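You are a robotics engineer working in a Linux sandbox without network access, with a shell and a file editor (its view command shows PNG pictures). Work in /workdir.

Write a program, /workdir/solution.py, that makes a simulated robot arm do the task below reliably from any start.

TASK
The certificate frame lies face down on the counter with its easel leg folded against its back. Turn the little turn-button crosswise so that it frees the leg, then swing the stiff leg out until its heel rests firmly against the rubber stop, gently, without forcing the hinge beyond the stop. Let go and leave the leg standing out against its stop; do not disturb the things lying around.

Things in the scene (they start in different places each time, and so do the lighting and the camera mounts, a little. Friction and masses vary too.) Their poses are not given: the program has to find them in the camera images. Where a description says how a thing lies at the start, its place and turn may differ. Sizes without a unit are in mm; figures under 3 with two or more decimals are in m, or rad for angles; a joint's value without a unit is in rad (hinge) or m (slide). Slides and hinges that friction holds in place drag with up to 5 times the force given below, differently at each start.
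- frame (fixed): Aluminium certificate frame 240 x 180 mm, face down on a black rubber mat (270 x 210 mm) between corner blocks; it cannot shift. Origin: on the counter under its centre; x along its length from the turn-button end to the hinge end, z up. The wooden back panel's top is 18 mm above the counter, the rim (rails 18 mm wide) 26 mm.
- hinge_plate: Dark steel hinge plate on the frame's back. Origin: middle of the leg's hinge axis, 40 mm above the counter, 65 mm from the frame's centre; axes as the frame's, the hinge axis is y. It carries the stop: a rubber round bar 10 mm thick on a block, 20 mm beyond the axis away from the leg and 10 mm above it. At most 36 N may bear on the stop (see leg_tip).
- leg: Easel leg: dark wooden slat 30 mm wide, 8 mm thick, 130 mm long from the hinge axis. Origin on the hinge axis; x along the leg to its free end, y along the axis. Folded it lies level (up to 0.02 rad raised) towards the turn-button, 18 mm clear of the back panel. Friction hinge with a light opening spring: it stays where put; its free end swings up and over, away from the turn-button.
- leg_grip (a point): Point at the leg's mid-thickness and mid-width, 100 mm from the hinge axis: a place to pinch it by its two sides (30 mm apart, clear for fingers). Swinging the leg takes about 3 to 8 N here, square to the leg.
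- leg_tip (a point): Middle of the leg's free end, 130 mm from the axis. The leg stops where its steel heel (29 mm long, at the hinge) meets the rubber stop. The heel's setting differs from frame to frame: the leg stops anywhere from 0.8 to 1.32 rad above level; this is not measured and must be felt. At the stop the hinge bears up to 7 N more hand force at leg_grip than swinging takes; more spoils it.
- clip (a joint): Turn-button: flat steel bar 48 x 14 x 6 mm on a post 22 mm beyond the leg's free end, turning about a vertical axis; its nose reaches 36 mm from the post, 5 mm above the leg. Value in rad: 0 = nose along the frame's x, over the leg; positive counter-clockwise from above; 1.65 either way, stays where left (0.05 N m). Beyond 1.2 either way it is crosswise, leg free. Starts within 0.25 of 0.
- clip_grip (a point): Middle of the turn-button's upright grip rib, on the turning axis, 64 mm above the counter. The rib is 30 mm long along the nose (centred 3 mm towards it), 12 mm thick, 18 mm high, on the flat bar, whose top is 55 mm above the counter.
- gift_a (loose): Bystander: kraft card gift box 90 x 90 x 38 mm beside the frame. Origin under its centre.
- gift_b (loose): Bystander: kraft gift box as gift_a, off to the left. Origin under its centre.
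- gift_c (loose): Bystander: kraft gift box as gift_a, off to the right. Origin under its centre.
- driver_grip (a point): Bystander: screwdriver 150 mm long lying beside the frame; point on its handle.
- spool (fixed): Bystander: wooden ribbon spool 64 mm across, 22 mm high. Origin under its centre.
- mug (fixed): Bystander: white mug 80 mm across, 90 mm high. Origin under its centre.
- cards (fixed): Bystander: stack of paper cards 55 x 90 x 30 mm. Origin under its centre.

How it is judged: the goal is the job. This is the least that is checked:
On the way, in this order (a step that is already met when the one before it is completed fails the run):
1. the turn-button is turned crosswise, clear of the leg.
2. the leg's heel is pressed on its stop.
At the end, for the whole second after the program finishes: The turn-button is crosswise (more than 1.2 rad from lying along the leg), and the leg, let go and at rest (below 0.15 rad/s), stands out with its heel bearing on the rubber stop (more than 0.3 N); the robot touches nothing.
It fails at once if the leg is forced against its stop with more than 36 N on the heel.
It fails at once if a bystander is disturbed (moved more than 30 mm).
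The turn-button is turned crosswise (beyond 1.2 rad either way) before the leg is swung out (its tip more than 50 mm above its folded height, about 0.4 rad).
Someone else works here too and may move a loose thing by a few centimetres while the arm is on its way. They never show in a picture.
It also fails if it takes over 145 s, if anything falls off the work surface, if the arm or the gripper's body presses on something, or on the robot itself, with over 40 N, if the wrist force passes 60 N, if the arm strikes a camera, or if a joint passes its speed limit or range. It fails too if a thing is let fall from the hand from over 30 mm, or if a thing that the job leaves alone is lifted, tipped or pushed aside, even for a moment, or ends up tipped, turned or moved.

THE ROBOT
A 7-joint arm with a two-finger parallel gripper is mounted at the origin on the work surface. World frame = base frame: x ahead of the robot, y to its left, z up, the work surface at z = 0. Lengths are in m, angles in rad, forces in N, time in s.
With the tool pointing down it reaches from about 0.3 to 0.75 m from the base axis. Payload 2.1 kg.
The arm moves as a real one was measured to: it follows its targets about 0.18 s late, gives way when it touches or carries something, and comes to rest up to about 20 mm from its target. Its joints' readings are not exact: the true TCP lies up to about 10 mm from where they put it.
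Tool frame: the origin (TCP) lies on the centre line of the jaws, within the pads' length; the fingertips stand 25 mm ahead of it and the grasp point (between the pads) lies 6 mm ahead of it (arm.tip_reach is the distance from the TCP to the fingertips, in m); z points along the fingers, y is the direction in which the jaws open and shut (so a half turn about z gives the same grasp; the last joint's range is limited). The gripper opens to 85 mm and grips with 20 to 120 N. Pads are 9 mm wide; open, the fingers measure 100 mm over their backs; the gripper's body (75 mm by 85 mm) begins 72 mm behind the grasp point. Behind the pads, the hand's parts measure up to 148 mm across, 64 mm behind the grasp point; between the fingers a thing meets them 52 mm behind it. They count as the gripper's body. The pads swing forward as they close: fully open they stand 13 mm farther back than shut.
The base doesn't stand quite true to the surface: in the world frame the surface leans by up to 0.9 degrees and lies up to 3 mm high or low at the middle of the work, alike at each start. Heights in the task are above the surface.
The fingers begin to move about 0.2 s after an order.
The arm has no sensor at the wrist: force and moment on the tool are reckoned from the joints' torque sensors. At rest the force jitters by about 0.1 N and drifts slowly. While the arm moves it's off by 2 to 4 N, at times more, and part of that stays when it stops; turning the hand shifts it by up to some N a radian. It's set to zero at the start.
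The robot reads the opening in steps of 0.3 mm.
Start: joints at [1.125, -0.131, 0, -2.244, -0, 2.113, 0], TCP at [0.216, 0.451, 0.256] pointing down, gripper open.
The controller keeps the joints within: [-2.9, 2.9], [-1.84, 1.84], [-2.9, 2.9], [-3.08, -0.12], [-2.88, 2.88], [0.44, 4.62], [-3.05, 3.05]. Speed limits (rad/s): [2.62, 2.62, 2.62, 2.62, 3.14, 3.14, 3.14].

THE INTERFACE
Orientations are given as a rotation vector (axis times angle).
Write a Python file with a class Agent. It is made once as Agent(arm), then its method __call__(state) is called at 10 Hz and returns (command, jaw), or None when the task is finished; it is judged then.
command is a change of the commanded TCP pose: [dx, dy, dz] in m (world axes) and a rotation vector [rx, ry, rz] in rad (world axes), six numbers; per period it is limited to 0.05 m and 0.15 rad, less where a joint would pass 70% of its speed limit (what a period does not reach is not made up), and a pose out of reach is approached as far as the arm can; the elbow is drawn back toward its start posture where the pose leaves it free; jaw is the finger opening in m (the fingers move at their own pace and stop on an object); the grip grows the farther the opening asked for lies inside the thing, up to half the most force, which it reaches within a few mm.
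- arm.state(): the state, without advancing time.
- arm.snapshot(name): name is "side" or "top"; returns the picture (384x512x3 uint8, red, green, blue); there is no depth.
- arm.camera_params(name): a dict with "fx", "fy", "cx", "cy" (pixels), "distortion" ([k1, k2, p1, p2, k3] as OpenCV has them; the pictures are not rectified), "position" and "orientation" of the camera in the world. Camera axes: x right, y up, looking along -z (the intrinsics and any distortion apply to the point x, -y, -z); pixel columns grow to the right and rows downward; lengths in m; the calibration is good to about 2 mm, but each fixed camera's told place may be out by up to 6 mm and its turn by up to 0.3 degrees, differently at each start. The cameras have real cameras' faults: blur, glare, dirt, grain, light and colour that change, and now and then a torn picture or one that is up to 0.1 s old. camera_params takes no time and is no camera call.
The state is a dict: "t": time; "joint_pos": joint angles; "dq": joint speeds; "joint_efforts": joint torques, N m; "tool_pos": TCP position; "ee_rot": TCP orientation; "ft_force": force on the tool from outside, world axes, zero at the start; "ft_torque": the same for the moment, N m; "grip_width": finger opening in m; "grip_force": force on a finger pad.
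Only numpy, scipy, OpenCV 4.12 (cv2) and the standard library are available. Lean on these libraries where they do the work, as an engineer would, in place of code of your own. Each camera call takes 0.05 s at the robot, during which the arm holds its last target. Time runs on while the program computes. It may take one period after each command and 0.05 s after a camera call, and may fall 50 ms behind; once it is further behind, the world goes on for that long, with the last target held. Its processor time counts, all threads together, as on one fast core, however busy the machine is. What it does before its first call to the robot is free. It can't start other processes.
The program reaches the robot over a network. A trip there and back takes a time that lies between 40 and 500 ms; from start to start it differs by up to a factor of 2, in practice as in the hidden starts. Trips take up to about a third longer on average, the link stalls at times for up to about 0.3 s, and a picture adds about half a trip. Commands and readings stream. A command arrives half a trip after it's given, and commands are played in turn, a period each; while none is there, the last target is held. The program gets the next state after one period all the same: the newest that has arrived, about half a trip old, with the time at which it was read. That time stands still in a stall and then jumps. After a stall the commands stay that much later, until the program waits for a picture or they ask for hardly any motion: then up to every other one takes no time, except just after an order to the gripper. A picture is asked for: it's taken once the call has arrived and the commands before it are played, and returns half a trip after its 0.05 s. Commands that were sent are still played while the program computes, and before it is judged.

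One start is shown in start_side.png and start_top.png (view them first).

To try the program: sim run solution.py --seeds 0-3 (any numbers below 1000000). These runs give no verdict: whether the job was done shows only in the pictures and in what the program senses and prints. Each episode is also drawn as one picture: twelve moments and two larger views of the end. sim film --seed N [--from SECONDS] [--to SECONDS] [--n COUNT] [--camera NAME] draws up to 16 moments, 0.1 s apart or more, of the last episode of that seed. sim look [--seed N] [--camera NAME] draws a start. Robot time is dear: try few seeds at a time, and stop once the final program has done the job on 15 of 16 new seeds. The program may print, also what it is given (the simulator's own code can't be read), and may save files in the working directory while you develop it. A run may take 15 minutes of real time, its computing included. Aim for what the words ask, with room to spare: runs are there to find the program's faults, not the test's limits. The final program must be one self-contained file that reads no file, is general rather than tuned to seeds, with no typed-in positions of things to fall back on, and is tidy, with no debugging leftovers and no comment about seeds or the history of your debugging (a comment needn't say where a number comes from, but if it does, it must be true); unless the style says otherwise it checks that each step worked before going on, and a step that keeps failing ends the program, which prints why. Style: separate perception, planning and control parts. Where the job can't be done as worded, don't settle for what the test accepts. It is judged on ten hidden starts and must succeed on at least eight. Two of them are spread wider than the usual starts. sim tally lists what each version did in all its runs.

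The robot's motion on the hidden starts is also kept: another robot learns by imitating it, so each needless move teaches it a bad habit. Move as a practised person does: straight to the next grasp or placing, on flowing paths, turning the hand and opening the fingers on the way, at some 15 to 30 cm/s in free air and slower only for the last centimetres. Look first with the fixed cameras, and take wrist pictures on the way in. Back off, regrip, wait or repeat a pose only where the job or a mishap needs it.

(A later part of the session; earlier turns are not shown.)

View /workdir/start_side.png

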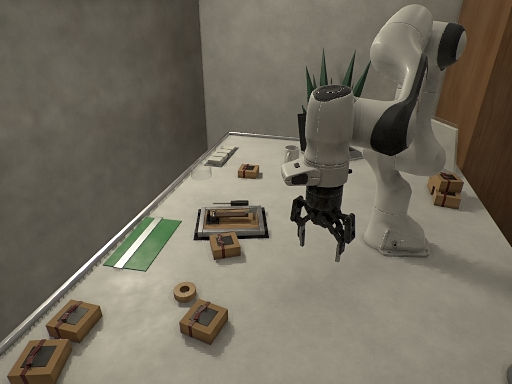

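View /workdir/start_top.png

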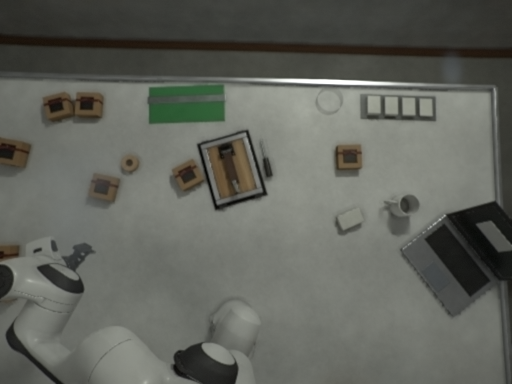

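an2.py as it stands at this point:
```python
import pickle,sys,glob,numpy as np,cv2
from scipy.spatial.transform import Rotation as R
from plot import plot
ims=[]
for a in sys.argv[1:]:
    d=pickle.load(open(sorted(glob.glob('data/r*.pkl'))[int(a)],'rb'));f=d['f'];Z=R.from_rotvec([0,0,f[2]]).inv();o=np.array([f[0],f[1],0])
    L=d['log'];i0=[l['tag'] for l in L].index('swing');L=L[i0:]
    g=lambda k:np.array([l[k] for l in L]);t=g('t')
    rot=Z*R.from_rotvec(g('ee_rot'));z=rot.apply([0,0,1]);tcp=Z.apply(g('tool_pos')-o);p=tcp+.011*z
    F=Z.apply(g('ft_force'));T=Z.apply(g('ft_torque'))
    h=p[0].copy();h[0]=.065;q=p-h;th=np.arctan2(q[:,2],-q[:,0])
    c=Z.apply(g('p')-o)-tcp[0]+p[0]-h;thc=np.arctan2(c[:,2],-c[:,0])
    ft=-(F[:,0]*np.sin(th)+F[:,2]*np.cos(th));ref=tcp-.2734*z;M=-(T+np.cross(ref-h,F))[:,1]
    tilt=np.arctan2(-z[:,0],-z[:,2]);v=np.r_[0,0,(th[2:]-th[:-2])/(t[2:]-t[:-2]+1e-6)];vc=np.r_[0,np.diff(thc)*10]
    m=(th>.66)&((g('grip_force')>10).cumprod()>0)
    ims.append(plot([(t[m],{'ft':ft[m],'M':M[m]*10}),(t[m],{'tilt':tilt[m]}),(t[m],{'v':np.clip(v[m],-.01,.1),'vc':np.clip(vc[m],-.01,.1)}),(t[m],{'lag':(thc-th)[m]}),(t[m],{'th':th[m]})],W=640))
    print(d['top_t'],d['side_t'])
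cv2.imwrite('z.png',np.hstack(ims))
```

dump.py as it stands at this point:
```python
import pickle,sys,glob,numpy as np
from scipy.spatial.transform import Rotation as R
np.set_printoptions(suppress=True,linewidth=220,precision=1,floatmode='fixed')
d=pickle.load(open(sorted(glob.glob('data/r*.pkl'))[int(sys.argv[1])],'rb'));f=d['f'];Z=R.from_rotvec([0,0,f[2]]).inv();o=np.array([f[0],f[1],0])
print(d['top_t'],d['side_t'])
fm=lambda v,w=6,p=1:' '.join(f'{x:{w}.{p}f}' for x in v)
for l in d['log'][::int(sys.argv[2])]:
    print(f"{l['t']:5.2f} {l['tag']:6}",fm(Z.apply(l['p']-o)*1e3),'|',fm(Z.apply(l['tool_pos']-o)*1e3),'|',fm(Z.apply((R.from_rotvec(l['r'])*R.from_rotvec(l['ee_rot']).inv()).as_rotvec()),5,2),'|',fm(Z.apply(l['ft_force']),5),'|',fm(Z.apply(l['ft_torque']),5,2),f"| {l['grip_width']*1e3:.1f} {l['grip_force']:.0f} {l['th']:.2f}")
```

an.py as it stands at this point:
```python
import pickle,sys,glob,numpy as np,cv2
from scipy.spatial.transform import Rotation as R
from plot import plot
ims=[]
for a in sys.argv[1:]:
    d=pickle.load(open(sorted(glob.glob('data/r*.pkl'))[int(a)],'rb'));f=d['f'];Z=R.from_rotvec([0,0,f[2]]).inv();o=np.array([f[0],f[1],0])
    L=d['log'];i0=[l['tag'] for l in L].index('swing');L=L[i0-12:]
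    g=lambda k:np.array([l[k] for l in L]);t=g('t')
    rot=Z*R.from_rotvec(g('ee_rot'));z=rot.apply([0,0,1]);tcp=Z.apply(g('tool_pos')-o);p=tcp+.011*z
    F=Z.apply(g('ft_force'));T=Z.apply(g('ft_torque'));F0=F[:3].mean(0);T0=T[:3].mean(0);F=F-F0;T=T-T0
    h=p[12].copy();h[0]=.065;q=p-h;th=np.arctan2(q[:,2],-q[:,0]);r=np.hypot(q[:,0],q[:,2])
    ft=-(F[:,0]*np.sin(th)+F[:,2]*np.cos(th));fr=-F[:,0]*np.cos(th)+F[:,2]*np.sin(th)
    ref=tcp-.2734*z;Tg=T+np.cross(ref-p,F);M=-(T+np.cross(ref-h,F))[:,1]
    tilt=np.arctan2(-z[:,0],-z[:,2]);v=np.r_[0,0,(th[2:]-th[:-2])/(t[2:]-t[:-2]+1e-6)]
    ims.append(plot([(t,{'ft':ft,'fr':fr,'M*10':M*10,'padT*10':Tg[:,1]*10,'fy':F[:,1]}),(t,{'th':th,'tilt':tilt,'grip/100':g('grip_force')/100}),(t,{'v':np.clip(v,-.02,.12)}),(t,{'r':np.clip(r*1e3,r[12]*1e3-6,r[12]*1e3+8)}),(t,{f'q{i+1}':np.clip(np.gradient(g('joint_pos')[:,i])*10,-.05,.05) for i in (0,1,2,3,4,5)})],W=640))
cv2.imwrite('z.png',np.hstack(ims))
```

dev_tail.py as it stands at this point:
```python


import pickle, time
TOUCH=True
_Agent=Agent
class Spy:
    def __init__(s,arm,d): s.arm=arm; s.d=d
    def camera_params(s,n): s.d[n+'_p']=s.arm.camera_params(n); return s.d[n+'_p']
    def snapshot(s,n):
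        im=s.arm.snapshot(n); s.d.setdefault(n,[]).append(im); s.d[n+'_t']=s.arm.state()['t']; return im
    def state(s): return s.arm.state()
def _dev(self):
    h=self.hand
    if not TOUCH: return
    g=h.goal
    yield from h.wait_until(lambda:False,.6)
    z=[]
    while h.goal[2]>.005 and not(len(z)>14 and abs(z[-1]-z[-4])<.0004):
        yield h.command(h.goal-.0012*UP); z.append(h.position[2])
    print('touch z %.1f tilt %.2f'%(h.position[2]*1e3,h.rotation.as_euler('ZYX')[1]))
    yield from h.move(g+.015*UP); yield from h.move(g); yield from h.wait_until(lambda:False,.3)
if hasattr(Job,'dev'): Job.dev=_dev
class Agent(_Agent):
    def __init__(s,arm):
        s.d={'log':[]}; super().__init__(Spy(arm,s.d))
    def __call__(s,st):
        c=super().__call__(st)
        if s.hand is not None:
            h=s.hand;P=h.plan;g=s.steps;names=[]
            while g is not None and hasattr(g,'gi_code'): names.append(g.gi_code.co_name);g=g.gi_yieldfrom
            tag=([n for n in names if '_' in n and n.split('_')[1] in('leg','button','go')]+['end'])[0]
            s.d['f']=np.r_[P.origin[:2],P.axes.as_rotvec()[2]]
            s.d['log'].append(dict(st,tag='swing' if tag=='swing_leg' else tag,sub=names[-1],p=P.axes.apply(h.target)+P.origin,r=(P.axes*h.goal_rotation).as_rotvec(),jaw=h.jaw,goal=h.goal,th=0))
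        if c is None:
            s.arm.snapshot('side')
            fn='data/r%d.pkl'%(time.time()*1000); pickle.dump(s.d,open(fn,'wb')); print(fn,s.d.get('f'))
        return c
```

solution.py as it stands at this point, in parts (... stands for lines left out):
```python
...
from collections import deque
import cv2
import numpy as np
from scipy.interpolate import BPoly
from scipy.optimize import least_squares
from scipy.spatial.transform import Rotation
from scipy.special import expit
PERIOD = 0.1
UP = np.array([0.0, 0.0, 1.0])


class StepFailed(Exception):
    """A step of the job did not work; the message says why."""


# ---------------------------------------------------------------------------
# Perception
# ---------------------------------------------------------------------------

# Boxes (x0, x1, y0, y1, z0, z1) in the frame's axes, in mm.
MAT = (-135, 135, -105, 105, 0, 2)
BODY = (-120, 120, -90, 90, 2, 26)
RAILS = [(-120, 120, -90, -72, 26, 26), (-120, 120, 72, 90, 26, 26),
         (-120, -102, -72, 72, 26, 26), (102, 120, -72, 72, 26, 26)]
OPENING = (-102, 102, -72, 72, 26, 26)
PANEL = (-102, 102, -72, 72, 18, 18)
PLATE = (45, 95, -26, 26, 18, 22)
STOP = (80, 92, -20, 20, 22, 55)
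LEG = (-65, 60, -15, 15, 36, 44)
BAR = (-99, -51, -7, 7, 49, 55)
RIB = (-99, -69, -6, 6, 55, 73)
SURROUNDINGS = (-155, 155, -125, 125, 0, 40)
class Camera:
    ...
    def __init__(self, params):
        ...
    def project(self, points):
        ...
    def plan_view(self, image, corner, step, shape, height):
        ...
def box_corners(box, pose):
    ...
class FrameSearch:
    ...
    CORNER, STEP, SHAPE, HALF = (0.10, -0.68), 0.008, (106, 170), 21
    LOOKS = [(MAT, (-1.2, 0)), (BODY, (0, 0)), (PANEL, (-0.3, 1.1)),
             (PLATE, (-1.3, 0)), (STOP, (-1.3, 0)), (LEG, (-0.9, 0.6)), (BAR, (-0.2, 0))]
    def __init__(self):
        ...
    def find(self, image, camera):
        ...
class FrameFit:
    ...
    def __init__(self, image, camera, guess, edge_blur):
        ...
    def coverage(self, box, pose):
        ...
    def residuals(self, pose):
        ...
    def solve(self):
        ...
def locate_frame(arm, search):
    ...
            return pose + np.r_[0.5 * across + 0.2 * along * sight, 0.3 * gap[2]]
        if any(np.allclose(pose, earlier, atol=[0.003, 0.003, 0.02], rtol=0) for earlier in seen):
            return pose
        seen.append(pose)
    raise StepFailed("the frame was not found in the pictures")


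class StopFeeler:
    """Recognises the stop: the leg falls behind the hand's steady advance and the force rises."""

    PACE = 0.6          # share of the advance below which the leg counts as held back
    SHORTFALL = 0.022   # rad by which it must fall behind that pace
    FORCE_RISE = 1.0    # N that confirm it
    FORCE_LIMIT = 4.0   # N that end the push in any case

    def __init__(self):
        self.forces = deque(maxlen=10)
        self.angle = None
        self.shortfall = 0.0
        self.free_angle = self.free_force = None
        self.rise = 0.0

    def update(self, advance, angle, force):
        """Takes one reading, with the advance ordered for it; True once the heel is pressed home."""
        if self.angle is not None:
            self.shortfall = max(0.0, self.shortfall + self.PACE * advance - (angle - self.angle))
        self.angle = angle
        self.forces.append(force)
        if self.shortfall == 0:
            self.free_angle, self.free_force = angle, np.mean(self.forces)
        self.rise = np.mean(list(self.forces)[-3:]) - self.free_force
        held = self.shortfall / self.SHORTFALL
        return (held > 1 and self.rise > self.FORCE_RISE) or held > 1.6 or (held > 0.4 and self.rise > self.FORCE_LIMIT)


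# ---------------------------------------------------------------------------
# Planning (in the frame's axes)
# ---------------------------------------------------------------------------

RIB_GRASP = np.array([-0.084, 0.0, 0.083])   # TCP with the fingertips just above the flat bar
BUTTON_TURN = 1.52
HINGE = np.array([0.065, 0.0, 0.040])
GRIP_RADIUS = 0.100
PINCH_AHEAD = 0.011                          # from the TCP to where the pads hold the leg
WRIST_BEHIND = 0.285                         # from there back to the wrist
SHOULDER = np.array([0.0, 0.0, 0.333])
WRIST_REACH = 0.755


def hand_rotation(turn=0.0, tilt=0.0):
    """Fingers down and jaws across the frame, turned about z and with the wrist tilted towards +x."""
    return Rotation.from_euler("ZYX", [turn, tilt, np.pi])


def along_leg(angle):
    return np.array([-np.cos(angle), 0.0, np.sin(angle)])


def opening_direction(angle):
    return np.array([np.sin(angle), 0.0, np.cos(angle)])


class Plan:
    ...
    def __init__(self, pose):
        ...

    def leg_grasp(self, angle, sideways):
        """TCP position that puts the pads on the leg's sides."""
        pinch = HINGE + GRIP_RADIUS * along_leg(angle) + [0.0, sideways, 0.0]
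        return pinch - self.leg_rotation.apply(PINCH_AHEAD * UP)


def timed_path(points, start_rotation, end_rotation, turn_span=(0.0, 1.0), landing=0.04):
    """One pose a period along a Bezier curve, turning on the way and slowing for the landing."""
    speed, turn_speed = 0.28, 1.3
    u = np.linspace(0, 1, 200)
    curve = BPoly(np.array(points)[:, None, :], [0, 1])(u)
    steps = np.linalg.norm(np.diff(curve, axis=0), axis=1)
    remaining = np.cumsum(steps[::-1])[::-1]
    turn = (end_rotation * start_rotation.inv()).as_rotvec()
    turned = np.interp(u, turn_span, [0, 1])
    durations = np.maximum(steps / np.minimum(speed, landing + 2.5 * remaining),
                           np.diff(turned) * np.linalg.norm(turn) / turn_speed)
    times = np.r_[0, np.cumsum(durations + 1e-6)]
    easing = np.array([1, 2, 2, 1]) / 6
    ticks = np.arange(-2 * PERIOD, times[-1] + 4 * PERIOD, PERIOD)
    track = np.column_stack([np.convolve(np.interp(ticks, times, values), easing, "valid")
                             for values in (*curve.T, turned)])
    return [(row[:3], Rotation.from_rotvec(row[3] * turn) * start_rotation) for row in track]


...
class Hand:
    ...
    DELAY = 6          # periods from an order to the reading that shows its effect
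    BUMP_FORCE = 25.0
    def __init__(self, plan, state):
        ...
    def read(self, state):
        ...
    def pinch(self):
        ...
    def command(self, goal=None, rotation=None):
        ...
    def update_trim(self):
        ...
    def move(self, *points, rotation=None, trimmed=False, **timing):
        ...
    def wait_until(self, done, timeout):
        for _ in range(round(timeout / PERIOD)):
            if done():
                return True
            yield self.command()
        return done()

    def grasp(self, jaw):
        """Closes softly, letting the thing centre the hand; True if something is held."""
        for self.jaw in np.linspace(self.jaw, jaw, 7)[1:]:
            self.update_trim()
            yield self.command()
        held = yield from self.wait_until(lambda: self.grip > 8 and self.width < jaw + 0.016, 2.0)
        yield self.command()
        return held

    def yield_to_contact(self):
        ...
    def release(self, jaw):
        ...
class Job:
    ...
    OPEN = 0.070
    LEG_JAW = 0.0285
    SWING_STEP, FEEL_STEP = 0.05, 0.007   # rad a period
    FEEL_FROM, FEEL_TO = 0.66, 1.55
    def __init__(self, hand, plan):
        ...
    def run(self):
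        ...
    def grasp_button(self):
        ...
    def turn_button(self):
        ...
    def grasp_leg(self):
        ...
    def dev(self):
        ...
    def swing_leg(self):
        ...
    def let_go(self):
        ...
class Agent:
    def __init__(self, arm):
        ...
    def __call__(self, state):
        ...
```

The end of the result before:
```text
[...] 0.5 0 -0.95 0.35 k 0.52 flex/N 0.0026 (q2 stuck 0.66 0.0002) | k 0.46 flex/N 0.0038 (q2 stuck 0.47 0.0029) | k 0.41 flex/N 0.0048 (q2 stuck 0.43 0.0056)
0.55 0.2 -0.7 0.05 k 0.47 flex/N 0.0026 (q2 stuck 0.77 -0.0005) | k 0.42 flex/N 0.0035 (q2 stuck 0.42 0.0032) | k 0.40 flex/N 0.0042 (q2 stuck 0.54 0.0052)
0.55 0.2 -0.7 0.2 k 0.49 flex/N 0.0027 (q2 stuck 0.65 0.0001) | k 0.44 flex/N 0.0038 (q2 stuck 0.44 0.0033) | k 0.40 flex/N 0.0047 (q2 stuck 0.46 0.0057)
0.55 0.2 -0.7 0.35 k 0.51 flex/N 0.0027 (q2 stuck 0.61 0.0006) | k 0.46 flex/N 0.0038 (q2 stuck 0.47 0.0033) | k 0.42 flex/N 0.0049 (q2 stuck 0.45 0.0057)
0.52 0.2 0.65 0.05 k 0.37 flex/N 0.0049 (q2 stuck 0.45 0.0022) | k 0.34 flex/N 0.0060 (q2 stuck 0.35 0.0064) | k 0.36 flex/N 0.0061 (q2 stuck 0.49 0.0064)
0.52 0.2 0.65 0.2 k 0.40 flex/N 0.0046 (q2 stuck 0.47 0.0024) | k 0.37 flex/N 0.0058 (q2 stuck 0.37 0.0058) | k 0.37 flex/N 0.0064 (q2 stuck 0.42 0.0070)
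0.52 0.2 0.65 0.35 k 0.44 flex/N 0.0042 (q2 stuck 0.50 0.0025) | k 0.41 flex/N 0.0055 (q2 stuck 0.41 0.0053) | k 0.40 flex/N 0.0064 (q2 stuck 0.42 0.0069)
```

```bash
cd /workdir; python3 - <<'E'
import pickle,glob,numpy as np
for fn in sorted(glob.glob('data/r*.pkl'))[-3:]:
    L=[l for l in pickle.load(open(fn,'rb'))['log'] if l['tag']=='swing'];print({round(l['grip_width']*1e3,1) for l in L},min(l['grip_force'] for l in L),L[-1]['joint_pos'].round(2))
s=open('solution.py').read()
a=s.index('class StopFeeler');b=s.index('# ---------------------------------------------------------------------------\n# Planning')
s=s[:a]+'''class StopFeeler:
    """Feels for the rubber stop while the hand's target advances at a steady speed.

    The arm is springy, so on the rubber the leg drops to under half of that speed while
    the force climbs. The speed is by far the cleaner of the two readings.
    """

    WINDOW = 0.35   # s over which speed and force are taken

    def __init__(self, speed):
        self.speed = speed
        self.times, self.angles, self.forces = [], [], []
        self.slowed_at = None

    def add(self, time, angle, force):
        if not self.times or time > self.times[-1]:
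            self.times.append(time)
            self.angles.append(angle)
            self.forces.append(force)

    def pace(self, time):
        """The leg's speed just before that time, as a share of the ordered speed."""
        before, after = np.interp([time - self.WINDOW, time], self.times, self.angles)
        return (after - before) / self.WINDOW / self.speed

    def force_rise(self, since):
        """How far the force now lies above what swinging took before that time."""
        times, forces = np.array(self.times), np.array(self.forces)
        end = max(since - self.WINDOW, times[0])
        swinging = forces[(times >= end - 1.0) & (times <= end)].mean()
        return forces[times > times[-1] - self.WINDOW].mean() - swinging

    def slowed(self):
        """The first sign of the stop; a stall of the link looks the same."""
        if not self.times or self.times[-1] - self.times[0] < self.WINDOW:
            return False
        now = self.slowed_at = self.times[-1]
        pace = self.pace(now)
        return pace < 0.58 or (pace < 0.72 and self.force_rise(now) > 1.2)

    def at_rest(self):
        return self.times[-1] > self.slowed_at + 0.5 and self.pace(self.times[-1]) < 0.2

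    def pressed(self):
        """Whether the leg stayed held back while the orders still under way were played."""
        paces = [self.pace(time) for time in self.times if time > self.slowed_at + self.WINDOW]
        return max(paces, default=0.0) < 0.65 or self.force_rise(self.slowed_at) > 2.5


'''+s[b:]
s=s.replace('''RIB_GRASP = np.array([-0.084, 0.0, 0.083])   # TCP with the fingertips just above the flat bar
''','''POST = np.array([-0.087, 0.0, 0.086])        # TCP on the button's axis, pads covering the rib
RIB_OFFSET = 0.003                           # from that axis to the rib's middle
''').replace("PINCH_AHEAD = 0.011 ","PINCH_AHEAD = 0.016 ").replace("WRIST_BEHIND = 0.285 ","WRIST_BEHIND = 0.290 ")
s=s.replace('''def along_leg(angle):''','''def along_nose(turn):
    return np.array([np.cos(turn), np.sin(turn), 0.0])


def along_leg(angle):''')
s=s.replace('''def timed_path(''','''class SwingArc:
    """The circle that the hand follows about the hinge, laid through the place where it took hold."""

    def __init__(self, position, pinch, angle):
        self.radius = GRIP_RADIUS + (pinch - HINGE - GRIP_RADIUS * along_leg(angle)) @ along_leg(angle)
        self.hinge = pinch - self.radius * along_leg(angle)
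        self.centre = position - self.radius * along_leg(angle)

    def position(self, angle):
        return self.centre + self.radius * along_leg(angle)

    def angle(self, pinch):
        x, _, z = pinch - self.hinge
        return np.arctan2(z, -x)


def timed_path(''').replace("GRIP_RADIUS + (pinch - HINGE - GRIP_RADIUS * along_leg(angle)) @ along_leg(angle)","(pinch - HINGE) @ along_leg(angle)")
a=s.index('    def grasp(self, jaw)')
s=s[:a]+'''    def grasp(self, jaw, widest):
        """Closes softly, letting the thing centre the hand; True if something that narrow is held."""
        for self.jaw in jaw + (self.jaw - jaw) * np.linspace(1, 0, 7)[1:] ** 2:
            self.update_trim()
            yield self.command()
        held = yield from self.wait_until(lambda: self.grip > 12 and self.width < widest, 2.0)
        if held:
            # Stop pulling towards where the thing was thought to be.
            self.goal, self.trim = self.position, np.zeros(3)
        return held

    def release(self, jaw):
        """Takes most of the load off the springy arm, so that it does not jump, and opens."""
        load = self.goal + self.trim - self.position
        flex = (self.rotation * self.goal_rotation.inv()).as_rotvec()
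        for _ in range(3 if np.linalg.norm(load) > 0.012 else 0):
            yield self.command(self.goal - load / 4, Rotation.from_rotvec(flex / 4) * self.goal_rotation)
        self.jaw = jaw
        for _ in range(3):
            yield self.command()


class Job:
    """The steps of the task, each checked before the next."""

    OPEN = 0.070
    RIB_JAW, RIB_WIDEST = 0.005, 0.0145
    LEG_JAWS, LEG_WIDEST = (0.0284, 0.0278, 0.027), 0.032   # light at first, so that the leg pivots easily
    SWING_SPEED, FEEL_SPEED = 0.5, 0.06                      # rad/s
    SLOW_BY = 0.82                                           # ordered angle; the leg trails it by about 0.2
    FEEL_FROM, FEEL_TO = 0.62, 1.55                          # leg angles, with room for error

    def __init__(self, hand, plan):
        self.hand, self.plan = hand, plan
        self.sideways = 0.0   # where touch puts the frame's centre line
        self.leg_angle = 0.0

    def run(self):
        try:
            yield from self.free_leg()
            yield from self.open_leg()
        except StepFailed:
            yield from self.let_go()
            raise
        yield from self.let_go()
        print(f"Done: the leg stands against its stop at about {self.leg_angle:.2f} rad.")

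    def free_leg(self):
        hand, turn = self.hand, 0.0
        hand.jaw = self.OPEN
        for attempt, shift in enumerate((0.0, 0.012, -0.012)):
            post = POST + [shift, self.sideways, -abs(shift) / 3]
            grasp = post + RIB_OFFSET * along_nose(turn)
            if attempt == 0:
                yield from hand.move(grasp + 0.17 * UP, grasp + 0.14 * UP, grasp + 0.08 * UP, grasp,
                                     rotation=hand_rotation(), turn_span=(0, 0.55), trimmed=True)
            else:
                yield from self.hop(grasp, hand_rotation(turn))
            if (yield from hand.grasp(self.RIB_JAW, self.RIB_WIDEST)):
                if turn == 0:
                    self.sideways = hand.position[1]
                if (yield from self.turn_button(turn)):
                    yield from hand.release(self.OPEN)
                    return
                # Jaws at half the turn square up the rib wherever it was left.
                turn = self.plan.button_turn / 2
            yield from hand.release(self.OPEN)
        raise StepFailed("the turn-button could not be gripped and turned")

    def turn_button(self, start):
        """True if the hand got round with the rib still flat between the pads."""
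        hand, turn = self.hand, self.plan.button_turn
        width = hand.width
        yield from hand.move(hand.goal + RIB_OFFSET * (along_nose(turn) - along_nose(start)),
                             rotation=hand_rotation(turn))
        turned = yield from hand.wait_until(lambda: abs(hand.rotation.as_euler("ZYX")[0]) > 1.35, 2.0)
        return turned and hand.grip > 12 and hand.width < width + 0.0015

    def hop(self, grasp, rotation):
        """Up out of one grasp and down into the next, turning the hand at the top."""
        yield from self.hand.move(self.hand.goal + 0.06 * UP, grasp + 0.10 * UP, grasp + 0.08 * UP, grasp,
                                  rotation=rotation, turn_span=(0.1, 0.6), trimmed=True)

    def open_leg(self):
        for jaw in self.LEG_JAWS:
            yield from self.hop(self.plan.leg_grasp(self.leg_angle, self.sideways), self.plan.leg_rotation)
            if (yield from self.hand.grasp(jaw, self.LEG_WIDEST)) and (yield from self.swing_leg()):
                return
            yield from self.hand.release(self.OPEN)
        raise StepFailed("the leg could not be held")

    def swing_leg(self):
        """Swings the leg out, briskly and then feeling for the stop; False if it slips from the pads."""
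        hand = self.hand
        arc = SwingArc(hand.position, hand.pinch, self.leg_angle)
        unloaded, ordered = hand.force, self.leg_angle
        while ordered > 0.3:   # after a regrip: the stop can only be felt with a run-up
            ordered -= self.SWING_SPEED * PERIOD
            yield hand.command(arc.position(ordered))
        feeler, feel_from = StopFeeler(self.FEEL_SPEED), self.FEEL_FROM
        speed, pausing = 0.0, False
        while hand.grip > 3:
            self.leg_angle = arc.angle(hand.pinch)
            force = (unloaded - hand.force) @ opening_direction(self.leg_angle)
            if force > 22 or (speed <= self.FEEL_SPEED and ordered > self.leg_angle + 0.7):
                raise StepFailed("the leg is jammed")
            if self.leg_angle > self.FEEL_TO:
                raise StepFailed("no stop was felt")
            if pausing or (self.leg_angle > feel_from and ordered > self.SLOW_BY):
                feeler.add(hand.time, self.leg_angle, force)
            if not pausing:
                pausing = feeler.slowed()
            elif feeler.at_rest():
                if feeler.pressed():
                    return True
                feeler, feel_from, pausing = StopFeeler(self.FEEL_SPEED), self.leg_angle + 0.004, False
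            if not pausing:
                speed = np.clip(3 * (self.SLOW_BY - ordered), self.FEEL_SPEED, min(self.SWING_SPEED, speed + 0.2))
                ordered += speed * PERIOD
            yield hand.command(arc.position(ordered))
        return False

    def let_go(self):
        hand = self.hand
        yield from hand.release(self.OPEN)
        yield from hand.move(hand.goal + 0.07 * UP, landing=0.1)
        if not (yield from hand.wait_until(lambda: hand.width > self.OPEN - 0.005
                                           and hand.position[2] > hand.goal[2] - 0.025, 2.0)):
            raise StepFailed("the hand did not come clear")


class Agent:
    def __init__(self, arm):
        self.arm = arm
        self.search = FrameSearch()
        self.hand = self.steps = None

    def __call__(self, state):
        try:
            if self.steps is None:
                plan = Plan(locate_frame(self.arm, self.search))
                self.hand = Hand(plan, state)
                self.steps = Job(self.hand, plan).run()
            self.hand.read(state)
            return next(self.steps, None)
        except StepFailed as failure:
            print(f"Stopped: {failure}.")
            return None
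'''
open('solution.py','w').write(s)
t=open('dev_tail.py').read()
t=t.replace("tag=([n for n in names if '_' in n and n.split('_')[1] in('leg','button','go')]+['end'])[0]","tag=(['end']+[n for n in names if '_' in n and n.split('_')[1] in('leg','button','go')])[-1]")
t+='''
_p=StopFeeler.pressed
def _pr(s):
    r=_p(s);T=s.slowed_at
    print('  trig t=%.1f th=%.3f pace=%.2f | coast %.3f in %.2fs maxpace %.2f rise %.1f minfree %.2f ->'%(T,np.interp(T,s.times,s.angles),s.pace(T),s.angles[-1]-np.interp(T,s.times,s.angles),s.times[-1]-T,max(s.pace(t) for t in s.times if t>T+s.WINDOW),s.force_rise(T),min([s.pace(t) for t in s.times if s.times[0]+.36<t<T-.8]+[9])),r)
    return r
StopFeeler.pressed=_pr
'''
open('dev_tail.py','w').write(t)
E
sed -i 's/\.011\*z/.016*z/' an.py an2.py; cat solution.py dev_tail.py > dev.py; sim run dev.py --seeds 13,19,21,37; python3 an2.py -4 -3 -2 -1; python3 -c "
import cv2;a=cv2.imread('z.png');cv2.imwrite('z.png',cv2.resize(a,None,fx=.78,fy=.78,interpolation=cv2.INTER_AREA))"
```

View /workdir/z.png

```text
{28.9} 22.059682309627533 [-0.22  0.61 -0.04 -1.5  -0.12  1.9  -0.55]
{28.9} 19.911785423755646 [-0.3   0.23  0.05 -2.06  0.26  1.97  0.59]
{28.9} 22.854555357578192 [ 0.45  0.57 -0.03 -1.55 -0.08  1.72 -0.19]
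seed 13: ran (27.8 s, 0.72 s of it while the program computed)
  peaks (forces smoothed over 0.04 s; joint_speed as a share of its limit): {'wrist_N': 11.18, 'joint_speed': 0.39}
  printed:
      trig t=23.1 th=1.044 pace=0.44 | coast 0.019 in 0.90s maxpace 0.44 rise 2.3 minfree 0.81 -> True
    Done: the leg stands against its stop at about 1.06 rad.
    data/r1799217997336.pkl [ 0.65276403  0.08463607 -0.08364835]
seed 19: ran (24.85 s, 0.76 s of it while the program computed)
  peaks (forces smoothed over 0.04 s; joint_speed as a share of its limit): {'wrist_N': 16.45, 'joint_speed': 0.41}
  printed:
      trig t=20.3 th=0.953 pace=0.52 | coast 0.014 in 0.78s maxpace 0.47 rise 0.4 minfree 0.84 -> True
    Done: the leg stands against its stop at about 0.97 rad.
    data/r1799217991779.pkl [ 0.49333068  0.19538796 -0.25354763]
seed 21: ran (28.16 s, 0.76 s of it while the program computed)
  peaks (forces smoothed over 0.04 s; joint_speed as a share of its limit): {'wrist_N': 12.22, 'joint_speed': 0.41}
  printed:
      trig t=23.9 th=1.180 pace=0.51 | coast 0.011 in 0.69s maxpace 0.42 rise 1.9 minfree 0.84 -> True
    Done: the leg stands against its stop at about 1.19 rad.
    data/r1799217996162.pkl [ 0.54849785  0.13370547 -0.61963842]
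seed 37: ran (22.27 s, 0.68 s of it while the program computed)
  peaks (forces smoothed over 0.04 s; joint_speed as a share of its limit): {'wrist_N': 9.96, 'joint_speed': 0.41}
  printed:
      trig t=17.6 th=0.807 pace=0.51 | coast 0.013 in 0.79s maxpace 0.41 rise 1.5 minfree 0.87 -> True
    Done: the leg stands against its stop at about 0.82 rad.
    data/r1799217989814.pkl [0.53747802 0.13972    0.62494026]
seed 13 drawn, picture: /workdir/pics/film_11_13.png
seed 19 drawn, picture: /workdir/pics/film_11_19.png
seed 21 drawn, picture: /workdir/pics/film_11_21.png
seed 37 drawn, picture: /workdir/pics/film_11_37.png
4 run
0.4083 20.7917
0.425 23.3667
0.325 26.7167
0.425 26.3167
```

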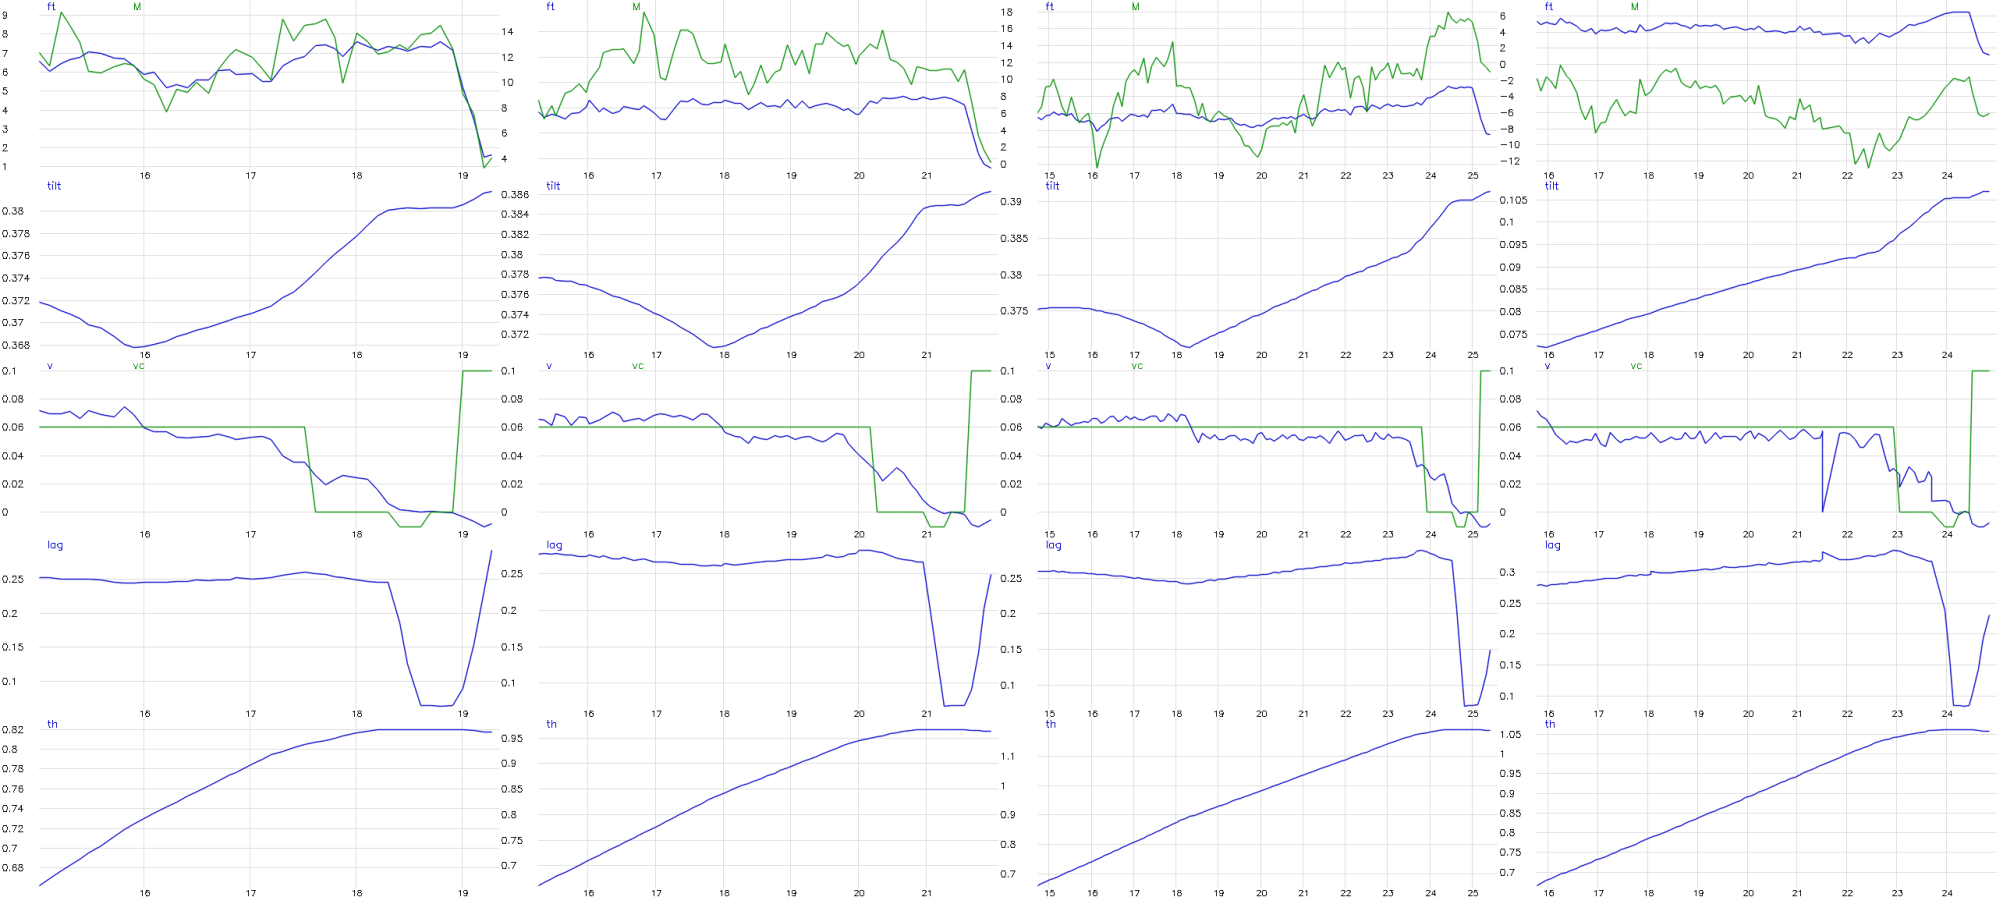

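```bash
cd /workdir; python3 dump.py -3 1 | awk '$1>20.7'; python3 dump.py -3 2 | awk '$1>4 && $1<15'; cat > dev_rel.py <<'E'
_lg=Job.let_go
def _lg2(self):
    for _ in range(4): ARM.snapshot('side')
    yield from _lg(self)
    yield from self.hand.wait_until(lambda:False,1.5)
    for _ in range(3): ARM.snapshot('side')
Job.let_go=_lg2
_A2=Agent
class Agent(_A2):
    def __init__(s,arm):
        global ARM
        super().__init__(arm); ARM=s.arm
E
cat solution.py dev_tail.py dev_rel.py > dev2.py; sim run dev2.py --seeds 9,35
```

```text
20.77 swing    37.7   -9.6  150.0 |   14.3  -12.0  138.3 | -0.00 -0.03 -0.01 |  -6.3  -0.0  -6.1 | -0.42  0.92  0.03 | 28.9 23 0.00
20.87 swing    37.7   -9.6  150.0 |   14.4  -12.0  138.3 | -0.00 -0.03 -0.01 |  -6.7   0.0  -5.5 | -0.42  0.94  0.04 | 28.9 23 0.00
20.95 swing    37.7   -9.6  150.0 |   14.5  -12.0  138.3 | -0.00 -0.03 -0.01 |  -6.8   0.3  -5.7 | -0.42  0.96  0.02 | 28.9 23 0.00
21.06 let_go   31.9  -10.2  147.1 |   14.5  -11.9  138.4 | -0.00 -0.03 -0.01 |  -6.7   0.1  -5.6 | -0.42  0.96  0.03 | 28.9 23 0.00
21.16 let_go   26.1  -10.8  144.2 |   14.5  -11.9  138.4 | -0.00 -0.02 -0.01 |  -6.7   0.0  -5.6 | -0.42  0.95  0.02 | 28.9 23 0.00
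21.27 let_go   20.3  -11.4  141.3 |   14.5  -12.0  138.4 | -0.00 -0.01 -0.00 |  -6.7   0.3  -5.8 | -0.43  0.94  0.02 | 28.9 23 0.00
21.37 let_go   20.3  -11.4  141.3 |   14.5  -12.0  138.3 | -0.00 -0.01 -0.00 |  -6.7   0.3  -5.6 | -0.43  0.95  0.02 | 28.9 23 0.00
21.47 let_go   20.3  -11.4  141.3 |   14.5  -11.9  138.4 | -0.00 -0.01 -0.00 |  -6.4   0.1  -5.6 | -0.42  0.95  0.02 | 28.9 23 0.00
21.56 let_go   20.3  -11.4  141.3 |   14.5  -12.0  138.3 | -0.00 -0.01 -0.00 |  -6.4  -0.0  -5.3 | -0.45  0.85  0.03 | 28.9 23 0.00
21.67 let_go   20.3  -11.4  145.3 |   14.3  -11.9  138.3 | -0.00 -0.01 -0.00 |  -4.7  -0.3  -4.2 | -0.51  0.59  0.07 | 28.9 23 0.00
21.77 let_go   20.3  -11.4  156.6 |   14.3  -11.9  138.3 | -0.00 -0.01 -0.00 |  -3.1  -0.7  -3.2 | -0.58  0.36  0.08 | 28.9 23 0.00
21.85 let_go   20.3  -11.4  173.5 |   14.2  -11.9  138.3 | -0.00 -0.01 -0.00 |  -2.3  -0.6  -2.8 | -0.64  0.20  0.09 | 28.9 23 0.00
21.95 let_go   20.3  -11.4  190.7 |   14.2  -11.9  138.2 | -0.00 -0.01 -0.00 |  -2.1  -0.7  -2.8 | -0.63  0.21  0.09 | 28.9 23 0.00
22.07 let_go   20.3  -11.4  202.7 |   14.3  -11.7  138.3 | -0.00 -0.01 -0.00 |   0.9   0.6  -1.8 | -0.07 -0.60 -0.09 | 44.8 0 0.00
22.15 let_go   20.3  -11.4  209.2 |   14.4  -11.5  138.4 | -0.00 -0.01 -0.00 |   0.8   1.1  -2.4 | -0.09 -0.64 -0.10 | 57.2 0 0.00
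22.27 let_go   20.3  -11.4  211.2 |   15.2  -10.9  139.1 | -0.00 -0.01 -0.00 |   1.1   0.7  -2.7 | -0.08 -0.59 -0.08 | 69.9 0 0.00
22.36 let_go   20.3  -11.4  211.3 |   17.5   -9.5  141.9 | -0.01 -0.00 -0.00 |   0.9   0.7  -2.1 | -0.04 -0.63 -0.06 | 69.9 0 0.00
22.47 let_go   20.3  -11.4  211.3 |   19.2   -8.3  151.3 | -0.01 -0.00 -0.01 |   0.4   0.7  -3.1 | -0.07 -0.68 -0.06 | 69.9 0 0.00
22.56 let_go   20.3  -11.4  211.3 |   20.0   -7.6  165.4 | -0.01 -0.00 -0.01 |   0.9  -0.0  -2.5 | -0.03 -0.64 -0.01 | 69.9 0 0.00
22.66 let_go   20.3  -11.4  211.3 |   20.6   -7.3  182.9 | -0.01  0.00 -0.01 |  -0.1   0.7  -2.0 | -0.08 -0.68 -0.05 | 69.9 0 0.00
22.73 end      20.3  -11.4  211.3 |   20.8   -7.1  193.3 | -0.02  0.00 -0.01 |   1.8   0.1  -0.8 | -0.04 -0.52 -0.07 | 69.9 0 0.00
 4.17 free_leg  -84.1   -0.1   86.0 |  -84.4   -2.2  137.8 |  0.01  0.00 -0.03 |   1.0   1.7  -0.1 |  0.03  0.01 -0.16 | 69.9 0 0.00
 4.34 free_leg  -84.1    1.1   86.0 |  -84.2   -2.6  111.3 |  0.02  0.00 -0.02 |  -0.6   1.1  -1.0 |  0.05 -0.05 -0.06 | 69.9 0 0.00
 4.53 free_leg  -83.9    1.4   86.0 |  -84.3   -1.8   95.5 |  0.02  0.00 -0.02 |  -0.2   1.7  -1.6 |  0.01 -0.10 -0.10 | 69.9 0 0.00
 4.77 free_leg  -84.0    1.5   86.0 |  -83.9   -1.6   87.8 |  0.02  0.00 -0.01 |   0.5   1.0  -1.1 |  0.03 -0.07 -0.08 | 69.9 0 0.00
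 4.97 free_leg  -84.0    1.5   86.0 |  -84.0   -1.3   87.1 |  0.02  0.00 -0.01 |   0.9   0.6  -1.0 |  0.04 -0.07 -0.08 | 61.6 0 0.00
 5.16 free_leg  -84.0    1.5   86.0 |  -84.4   -0.8   87.1 |  0.02  0.00 -0.02 |   1.2   1.1  -0.6 |  0.04 -0.03 -0.12 | 32.9 0 0.00
 5.35 turn_button  -83.8   -6.7   87.7 |  -83.8   -6.8   87.7 |  0.02 -0.00  0.02 |   2.2  -8.2   0.8 | -2.63 -0.42 -0.14 | 9.2 59 0.00
 5.58 turn_button  -84.1   -6.4   87.7 |  -83.7   -6.9   87.7 |  0.02 -0.00  0.19 |   0.3  -3.9   4.2 | -1.23  0.24 -0.19 | 9.2 60 0.00
 5.76 turn_button  -84.6   -5.9   87.7 |  -83.8   -7.0   87.6 |  0.02 -0.00  0.45 |   0.4  -4.4   4.8 | -1.34  0.18 -0.18 | 9.2 60 0.00
 5.95 turn_button  -85.1   -5.4   87.7 |  -83.7   -7.1   87.6 |  0.02  0.00  0.71 |  -0.9  -3.3   3.8 | -0.91  0.51 -0.15 | 9.2 59 0.00
 6.15 turn_button  -85.6   -4.9   87.7 |  -83.7   -7.0   87.7 |  0.02  0.00  0.91 |  -0.1  -1.5   2.4 | -0.48  0.29 -0.28 | 9.2 60 0.00
 6.35 turn_button  -86.1   -4.4   87.7 |  -83.6   -6.7   87.7 |  0.02  0.00  0.97 |  -0.4  -0.9   4.2 | -0.47  0.35 -0.28 | 9.2 60 0.00
 6.58 turn_button  -86.5   -3.9   87.7 |  -83.8   -6.1   87.7 |  0.02  0.00  0.91 |  -2.0  -0.9   2.3 | -0.57  0.01 -0.27 | 9.2 60 0.00
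 6.77 turn_button  -86.6   -3.8   87.7 |  -84.0   -5.7   87.7 |  0.02  0.00  0.73 |  -0.5  -0.3   2.4 | -0.67 -0.03 -0.31 | 9.2 60 0.00
 6.96 turn_button  -86.6   -3.8   87.7 |  -84.3   -5.3   87.7 |  0.02 -0.00  0.48 |  -0.2  -0.8   1.5 | -0.67 -0.11 -0.23 | 9.2 60 0.00
 7.17 turn_button  -86.6   -3.8   87.7 |  -84.7   -4.9   87.7 |  0.02 -0.00  0.22 |  -1.8  -1.5   3.4 | -0.78 -0.06 -0.24 | 9.2 60 0.00
 7.37 free_leg  -86.6   -3.8   87.7 |  -85.0   -4.8   87.7 |  0.02 -0.01  0.07 |  -1.9  -2.9   2.7 | -0.76 -0.16 -0.18 | 9.2 60 0.00
 7.57 open_leg  -86.4   -3.6   91.5 |  -85.1   -4.7   87.7 |  0.01 -0.01  0.03 |  -1.9  -4.1   3.1 | -0.80 -0.19 -0.16 | 9.2 60 0.00
 7.77 open_leg  -82.5   -3.5  111.1 |  -85.2   -4.8   87.6 | -0.00  0.01 -0.08 |  -1.6  -4.0   3.0 | -0.80 -0.20 -0.15 | 9.2 60 0.00
 7.95 open_leg  -75.6   -3.8  125.2 |  -86.4   -4.2   87.1 | -0.05  0.06 -0.33 |  -0.8  -0.4  -1.2 |  0.07 -0.05 -0.03 | 25.1 0 0.00
 8.17 open_leg  -67.2   -4.7  133.0 |  -87.1   -3.2   87.1 | -0.09  0.10 -0.58 |  -1.2   0.4  -2.0 |  0.14 -0.10 -0.10 | 57.8 0 0.00
 8.36 open_leg  -59.7   -4.9  137.5 |  -84.8   -4.4   94.2 | -0.13  0.14 -0.78 |  -0.2   0.6  -2.8 |  0.10 -0.08 -0.02 | 69.9 0 0.00
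 8.57 open_leg  -52.0   -4.7  138.4 |  -79.7   -5.1  114.8 | -0.14  0.16 -0.84 |   0.6   2.9  -1.2 |  0.08 -0.15 -0.11 | 69.9 0 0.00
 8.74 open_leg  -43.4   -4.6  133.7 |  -74.9   -6.5  129.8 | -0.15  0.17 -0.87 |   0.7   1.2  -2.2 |  0.17 -0.27 -0.02 | 69.9 0 0.00
 8.96 open_leg  -33.9   -4.0  113.2 |  -67.5   -8.7  138.9 | -0.13  0.15 -0.74 |   0.0   2.0  -1.4 |  0.05 -0.32 -0.14 | 69.9 0 0.00
 9.17 open_leg  -29.5   -3.5   85.3 |  -59.3   -8.6  138.9 | -0.09  0.11 -0.49 |  -0.3   1.3  -2.0 |  0.08 -0.47 -0.06 | 69.9 0 0.00
 9.37 open_leg  -27.8   -3.3   67.8 |  -50.2   -8.2  134.5 | -0.04  0.07 -0.25 |   1.3   0.7  -2.7 |  0.01 -0.55 -0.05 | 69.9 0 0.00
 9.53 open_leg  -26.6   -2.9   57.9 |  -41.9   -8.4  124.2 | -0.02  0.04 -0.11 |   0.6   1.8  -1.1 | -0.06 -0.56 -0.12 | 69.9 0 0.00
 9.77 open_leg  -26.1   -2.4   55.5 |  -36.2  -10.7   94.3 |  0.00  0.01 -0.03 |   0.4   1.3  -2.2 | -0.07 -0.63 -0.08 | 69.9 0 0.00
 9.97 open_leg  -25.0   -0.9   55.6 |  -34.1  -10.9   70.6 |  0.01  0.00 -0.03 |   2.2   0.6  -1.5 |  0.02 -0.47 -0.10 | 69.9 0 0.00
10.15 open_leg  -24.2   -0.3   55.6 |  -33.0  -10.1   59.1 |  0.02  0.00 -0.02 |   1.8   1.3  -2.7 | -0.05 -0.55 -0.14 | 69.9 0 0.00
10.37 open_leg  -23.9   -0.3   55.6 |  -31.9   -8.7   55.3 |  0.01  0.00 -0.02 |  -0.0  -0.9  -2.2 |  0.03 -0.64  0.06 | 69.9 0 0.00
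10.56 open_leg  -23.9   -0.3   55.6 |  -30.9   -7.0   56.0 |  0.01  0.00 -0.02 |   0.1   0.6  -2.2 | -0.02 -0.62 -0.04 | 56.2 0 0.00
10.74 open_leg  -23.9   -0.3   55.6 |  -30.1   -5.5   56.6 |  0.01  0.00 -0.02 |  -0.1   0.8  -2.4 | -0.18 -0.59 -0.01 | 38.9 0 0.00
10.94 open_leg  -23.9   -0.3   55.6 |  -28.5   -9.8   56.5 |  0.01 -0.00 -0.02 |  -1.7  -1.4   2.3 | -0.90  0.24  0.20 | 29.7 6 0.00
11.16 swing   -28.3   -9.6   62.6 |  -28.5   -9.6   56.7 |  0.01 -0.00 -0.02 |  -1.4  -3.9   1.7 | -1.45  0.22  0.43 | 28.9 23 0.00
11.37 swing   -27.2   -9.6   72.4 |  -28.4   -9.6   56.7 |  0.01 -0.00 -0.02 |  -1.4  -3.9   0.3 | -1.53  0.03  0.47 | 28.9 23 0.00
11.56 swing   -25.1   -9.6   82.1 |  -28.4   -9.7   56.6 |  0.00 -0.00 -0.01 |  -1.5  -3.4   0.1 | -1.42  0.02  0.45 | 28.9 23 0.00
11.78 swing   -22.1   -9.6   91.5 |  -28.4   -9.9   56.7 |  0.00 -0.01 -0.01 |  -0.8  -1.1  -1.5 | -0.93 -0.15  0.27 | 28.9 23 0.00
11.92 swing   -18.2   -9.6  100.6 |  -28.4   -9.9   56.8 |  0.00 -0.01 -0.01 |  -0.7  -0.7  -5.1 | -0.79 -0.56  0.19 | 28.9 23 0.00
12.16 swing   -13.3   -9.6  109.2 |  -28.3  -10.0   60.3 |  0.00 -0.01 -0.01 |   0.2   0.3  -7.2 | -0.58 -0.76  0.07 | 28.9 23 0.00
12.36 swing    -7.7   -9.6  117.3 |  -27.9  -10.2   66.9 | -0.00 -0.00 -0.01 |   1.0   1.3  -8.4 | -0.48 -0.81 -0.02 | 28.9 22 0.00
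12.56 swing    -2.5   -9.6  123.5 |  -27.0  -10.3   73.0 | -0.00 -0.01 -0.01 |  -0.4  -0.1  -9.4 | -0.28 -0.75  0.02 | 28.9 22 0.00
12.75 swing     0.3   -9.6  126.3 |  -25.2  -10.5   81.0 | -0.00 -0.01 -0.01 |  -2.2  -0.2  -8.2 | -0.23 -0.51  0.02 | 28.9 22 0.00
12.96 swing     1.6   -9.6  127.7 |  -22.4  -10.7   90.1 | -0.00 -0.02 -0.01 |  -3.2   1.4  -7.6 | -0.34 -0.20 -0.07 | 28.9 22 0.00
13.15 swing     2.5   -9.6  128.5 |  -19.1  -10.8   98.1 | -0.00 -0.02 -0.01 |  -3.2   0.1  -7.5 | -0.36  0.02 -0.00 | 28.9 22 0.00
13.38 swing     3.4   -9.6  129.3 |  -15.4  -11.0  105.1 | -0.00 -0.02 -0.01 |  -3.3  -0.6  -6.4 | -0.38  0.23  0.03 | 28.9 22 0.00
13.57 swing     4.3   -9.6  130.1 |  -13.6  -11.1  108.2 | -0.00 -0.03 -0.01 |  -4.8  -0.4  -6.8 | -0.45  0.24  0.07 | 28.9 22 0.00
13.77 swing     5.1   -9.6  130.9 |  -12.6  -11.1  109.8 | -0.00 -0.03 -0.01 |  -5.2  -0.9  -6.7 | -0.45  0.24  0.12 | 28.9 22 0.00
13.96 swing     6.0   -9.6  131.7 |  -12.0  -11.1  110.8 |  0.00 -0.03 -0.01 |  -5.7  -0.6  -5.9 | -0.44  0.29  0.11 | 28.9 22 0.00
14.17 swing     6.9   -9.6  132.5 |  -11.3  -11.2  111.8 |  0.00 -0.03 -0.01 |  -5.4  -0.7  -6.2 | -0.46  0.30  0.10 | 28.9 22 0.00
14.37 swing     7.9   -9.6  133.2 |  -10.6  -11.2  112.9 | -0.00 -0.03 -0.01 |  -5.0  -0.1  -5.1 | -0.46  0.39  0.08 | 28.9 22 0.00
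14.53 swing     8.8   -9.6  134.0 |  -10.1  -11.2  113.6 | -0.00 -0.03 -0.01 |  -4.9  -0.5  -5.1 | -0.44  0.42  0.10 | 28.9 22 0.00
14.77 swing     9.7   -9.6  134.7 |   -9.2  -11.2  114.8 | -0.00 -0.03 -0.01 |  -5.6  -1.5  -6.3 | -0.43  0.32  0.18 | 28.9 22 0.00
14.97 swing    10.7   -9.6  135.4 |   -8.4  -11.3  115.9 | -0.00 -0.03 -0.01 |  -5.6  -0.4  -6.1 | -0.47  0.34  0.12 | 28.9 22 0.00
seed 9: ran (28.6 s, 0.78 s of it while the program computed)
  peaks (forces smoothed over 0.04 s; joint_speed as a share of its limit): {'wrist_N': 9.35, 'joint_speed': 0.41}
  printed:
      trig t=18.6 th=0.844 pace=0.50 | coast 0.014 in 0.77s maxpace 0.39 rise 0.6 minfree 0.85 -> True
    Done: the leg stands against its stop at about 0.86 rad.
    data/r1799218066144.pkl [0.53315657 0.01516782 0.52230401]
seed 35: ran (37.14 s, 0.53 s of it while the program computed)
  peaks (forces smoothed over 0.04 s; joint_speed as a share of its limit): {'wrist_N': 12.93, 'joint_speed': 0.42}
  printed:
      trig t=24.6 th=1.136 pace=0.51 | coast 0.019 in 1.07s maxpace 0.45 rise 1.0 minfree 0.85 -> True
    Done: the leg stands against its stop at about 1.16 rad.
    data/r1799218072398.pkl [0.51084501 0.07374177 0.37437205]
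seed 9 drawn, picture: /workdir/pics/film_13_9.png
seed 35 drawn, picture: /workdir/pics/film_13_35.png
2 run
```

```bash
cd /workdir; cat > rel.py <<'E'
from solution import *
import pickle,glob
out=[]
for fn in sorted(glob.glob('data/r*.pkl'))[-2:]:
    d=pickle.load(open(fn,'rb'));cam=Camera(d['side_p']);f=d['f']
    p=FrameFit(d['side'][0],cam,f,.5).solve();Z=Rotation.from_rotvec(p[2]*UP)
    A=np.arange(.5,1.5,.005);Rr=np.arange(.03,.135,.001)
    P=np.array([[HINGE+r*along_leg(a) for a in A] for r in Rr]).reshape(-1,3)
    uv=cam.project(Z.apply(P)+[p[0],p[1],0]).reshape(len(Rr),len(A),2).astype(np.float32)
    pol=[cv2.remap(im.astype(np.float32),uv[...,0].copy(),uv[...,1].copy(),cv2.INTER_CUBIC) for im in d['side'][1:]]
    res=[]
    for q in pol:
        prof=q[28:48].mean((0,2));k=np.argmin(prof);bg=np.percentile(prof,70);w=np.clip((bg+prof[k])/2-prof,0,None)*(abs(A-A[k])<.2)
        res.append((w*A).sum()/w.sum())
    print(np.round(res,3))
    c=cam.project(Z.apply([HINGE+[-.03,0,.05]])+[p[0],p[1],0])[0].astype(int)
    out.append(np.hstack([cv2.resize(np.mean(x,0).astype(np.uint8)[c[1]-45:c[1]+40,c[0]-45:c[0]+60],None,fx=6,fy=6,interpolation=cv2.INTER_CUBIC) for x in (d['side'][1:5],d['side'][5:])]))
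cv2.imwrite('z.png',np.vstack(out)[...,::-1])
E
python3 rel.py
```

View /workdir/z.png

```text
[0.927 0.927 0.927 0.927 0.924 0.924 0.924 0.923]
[1.081 1.081 1.081 1.081 1.082 1.082 1.082 1.081]
```

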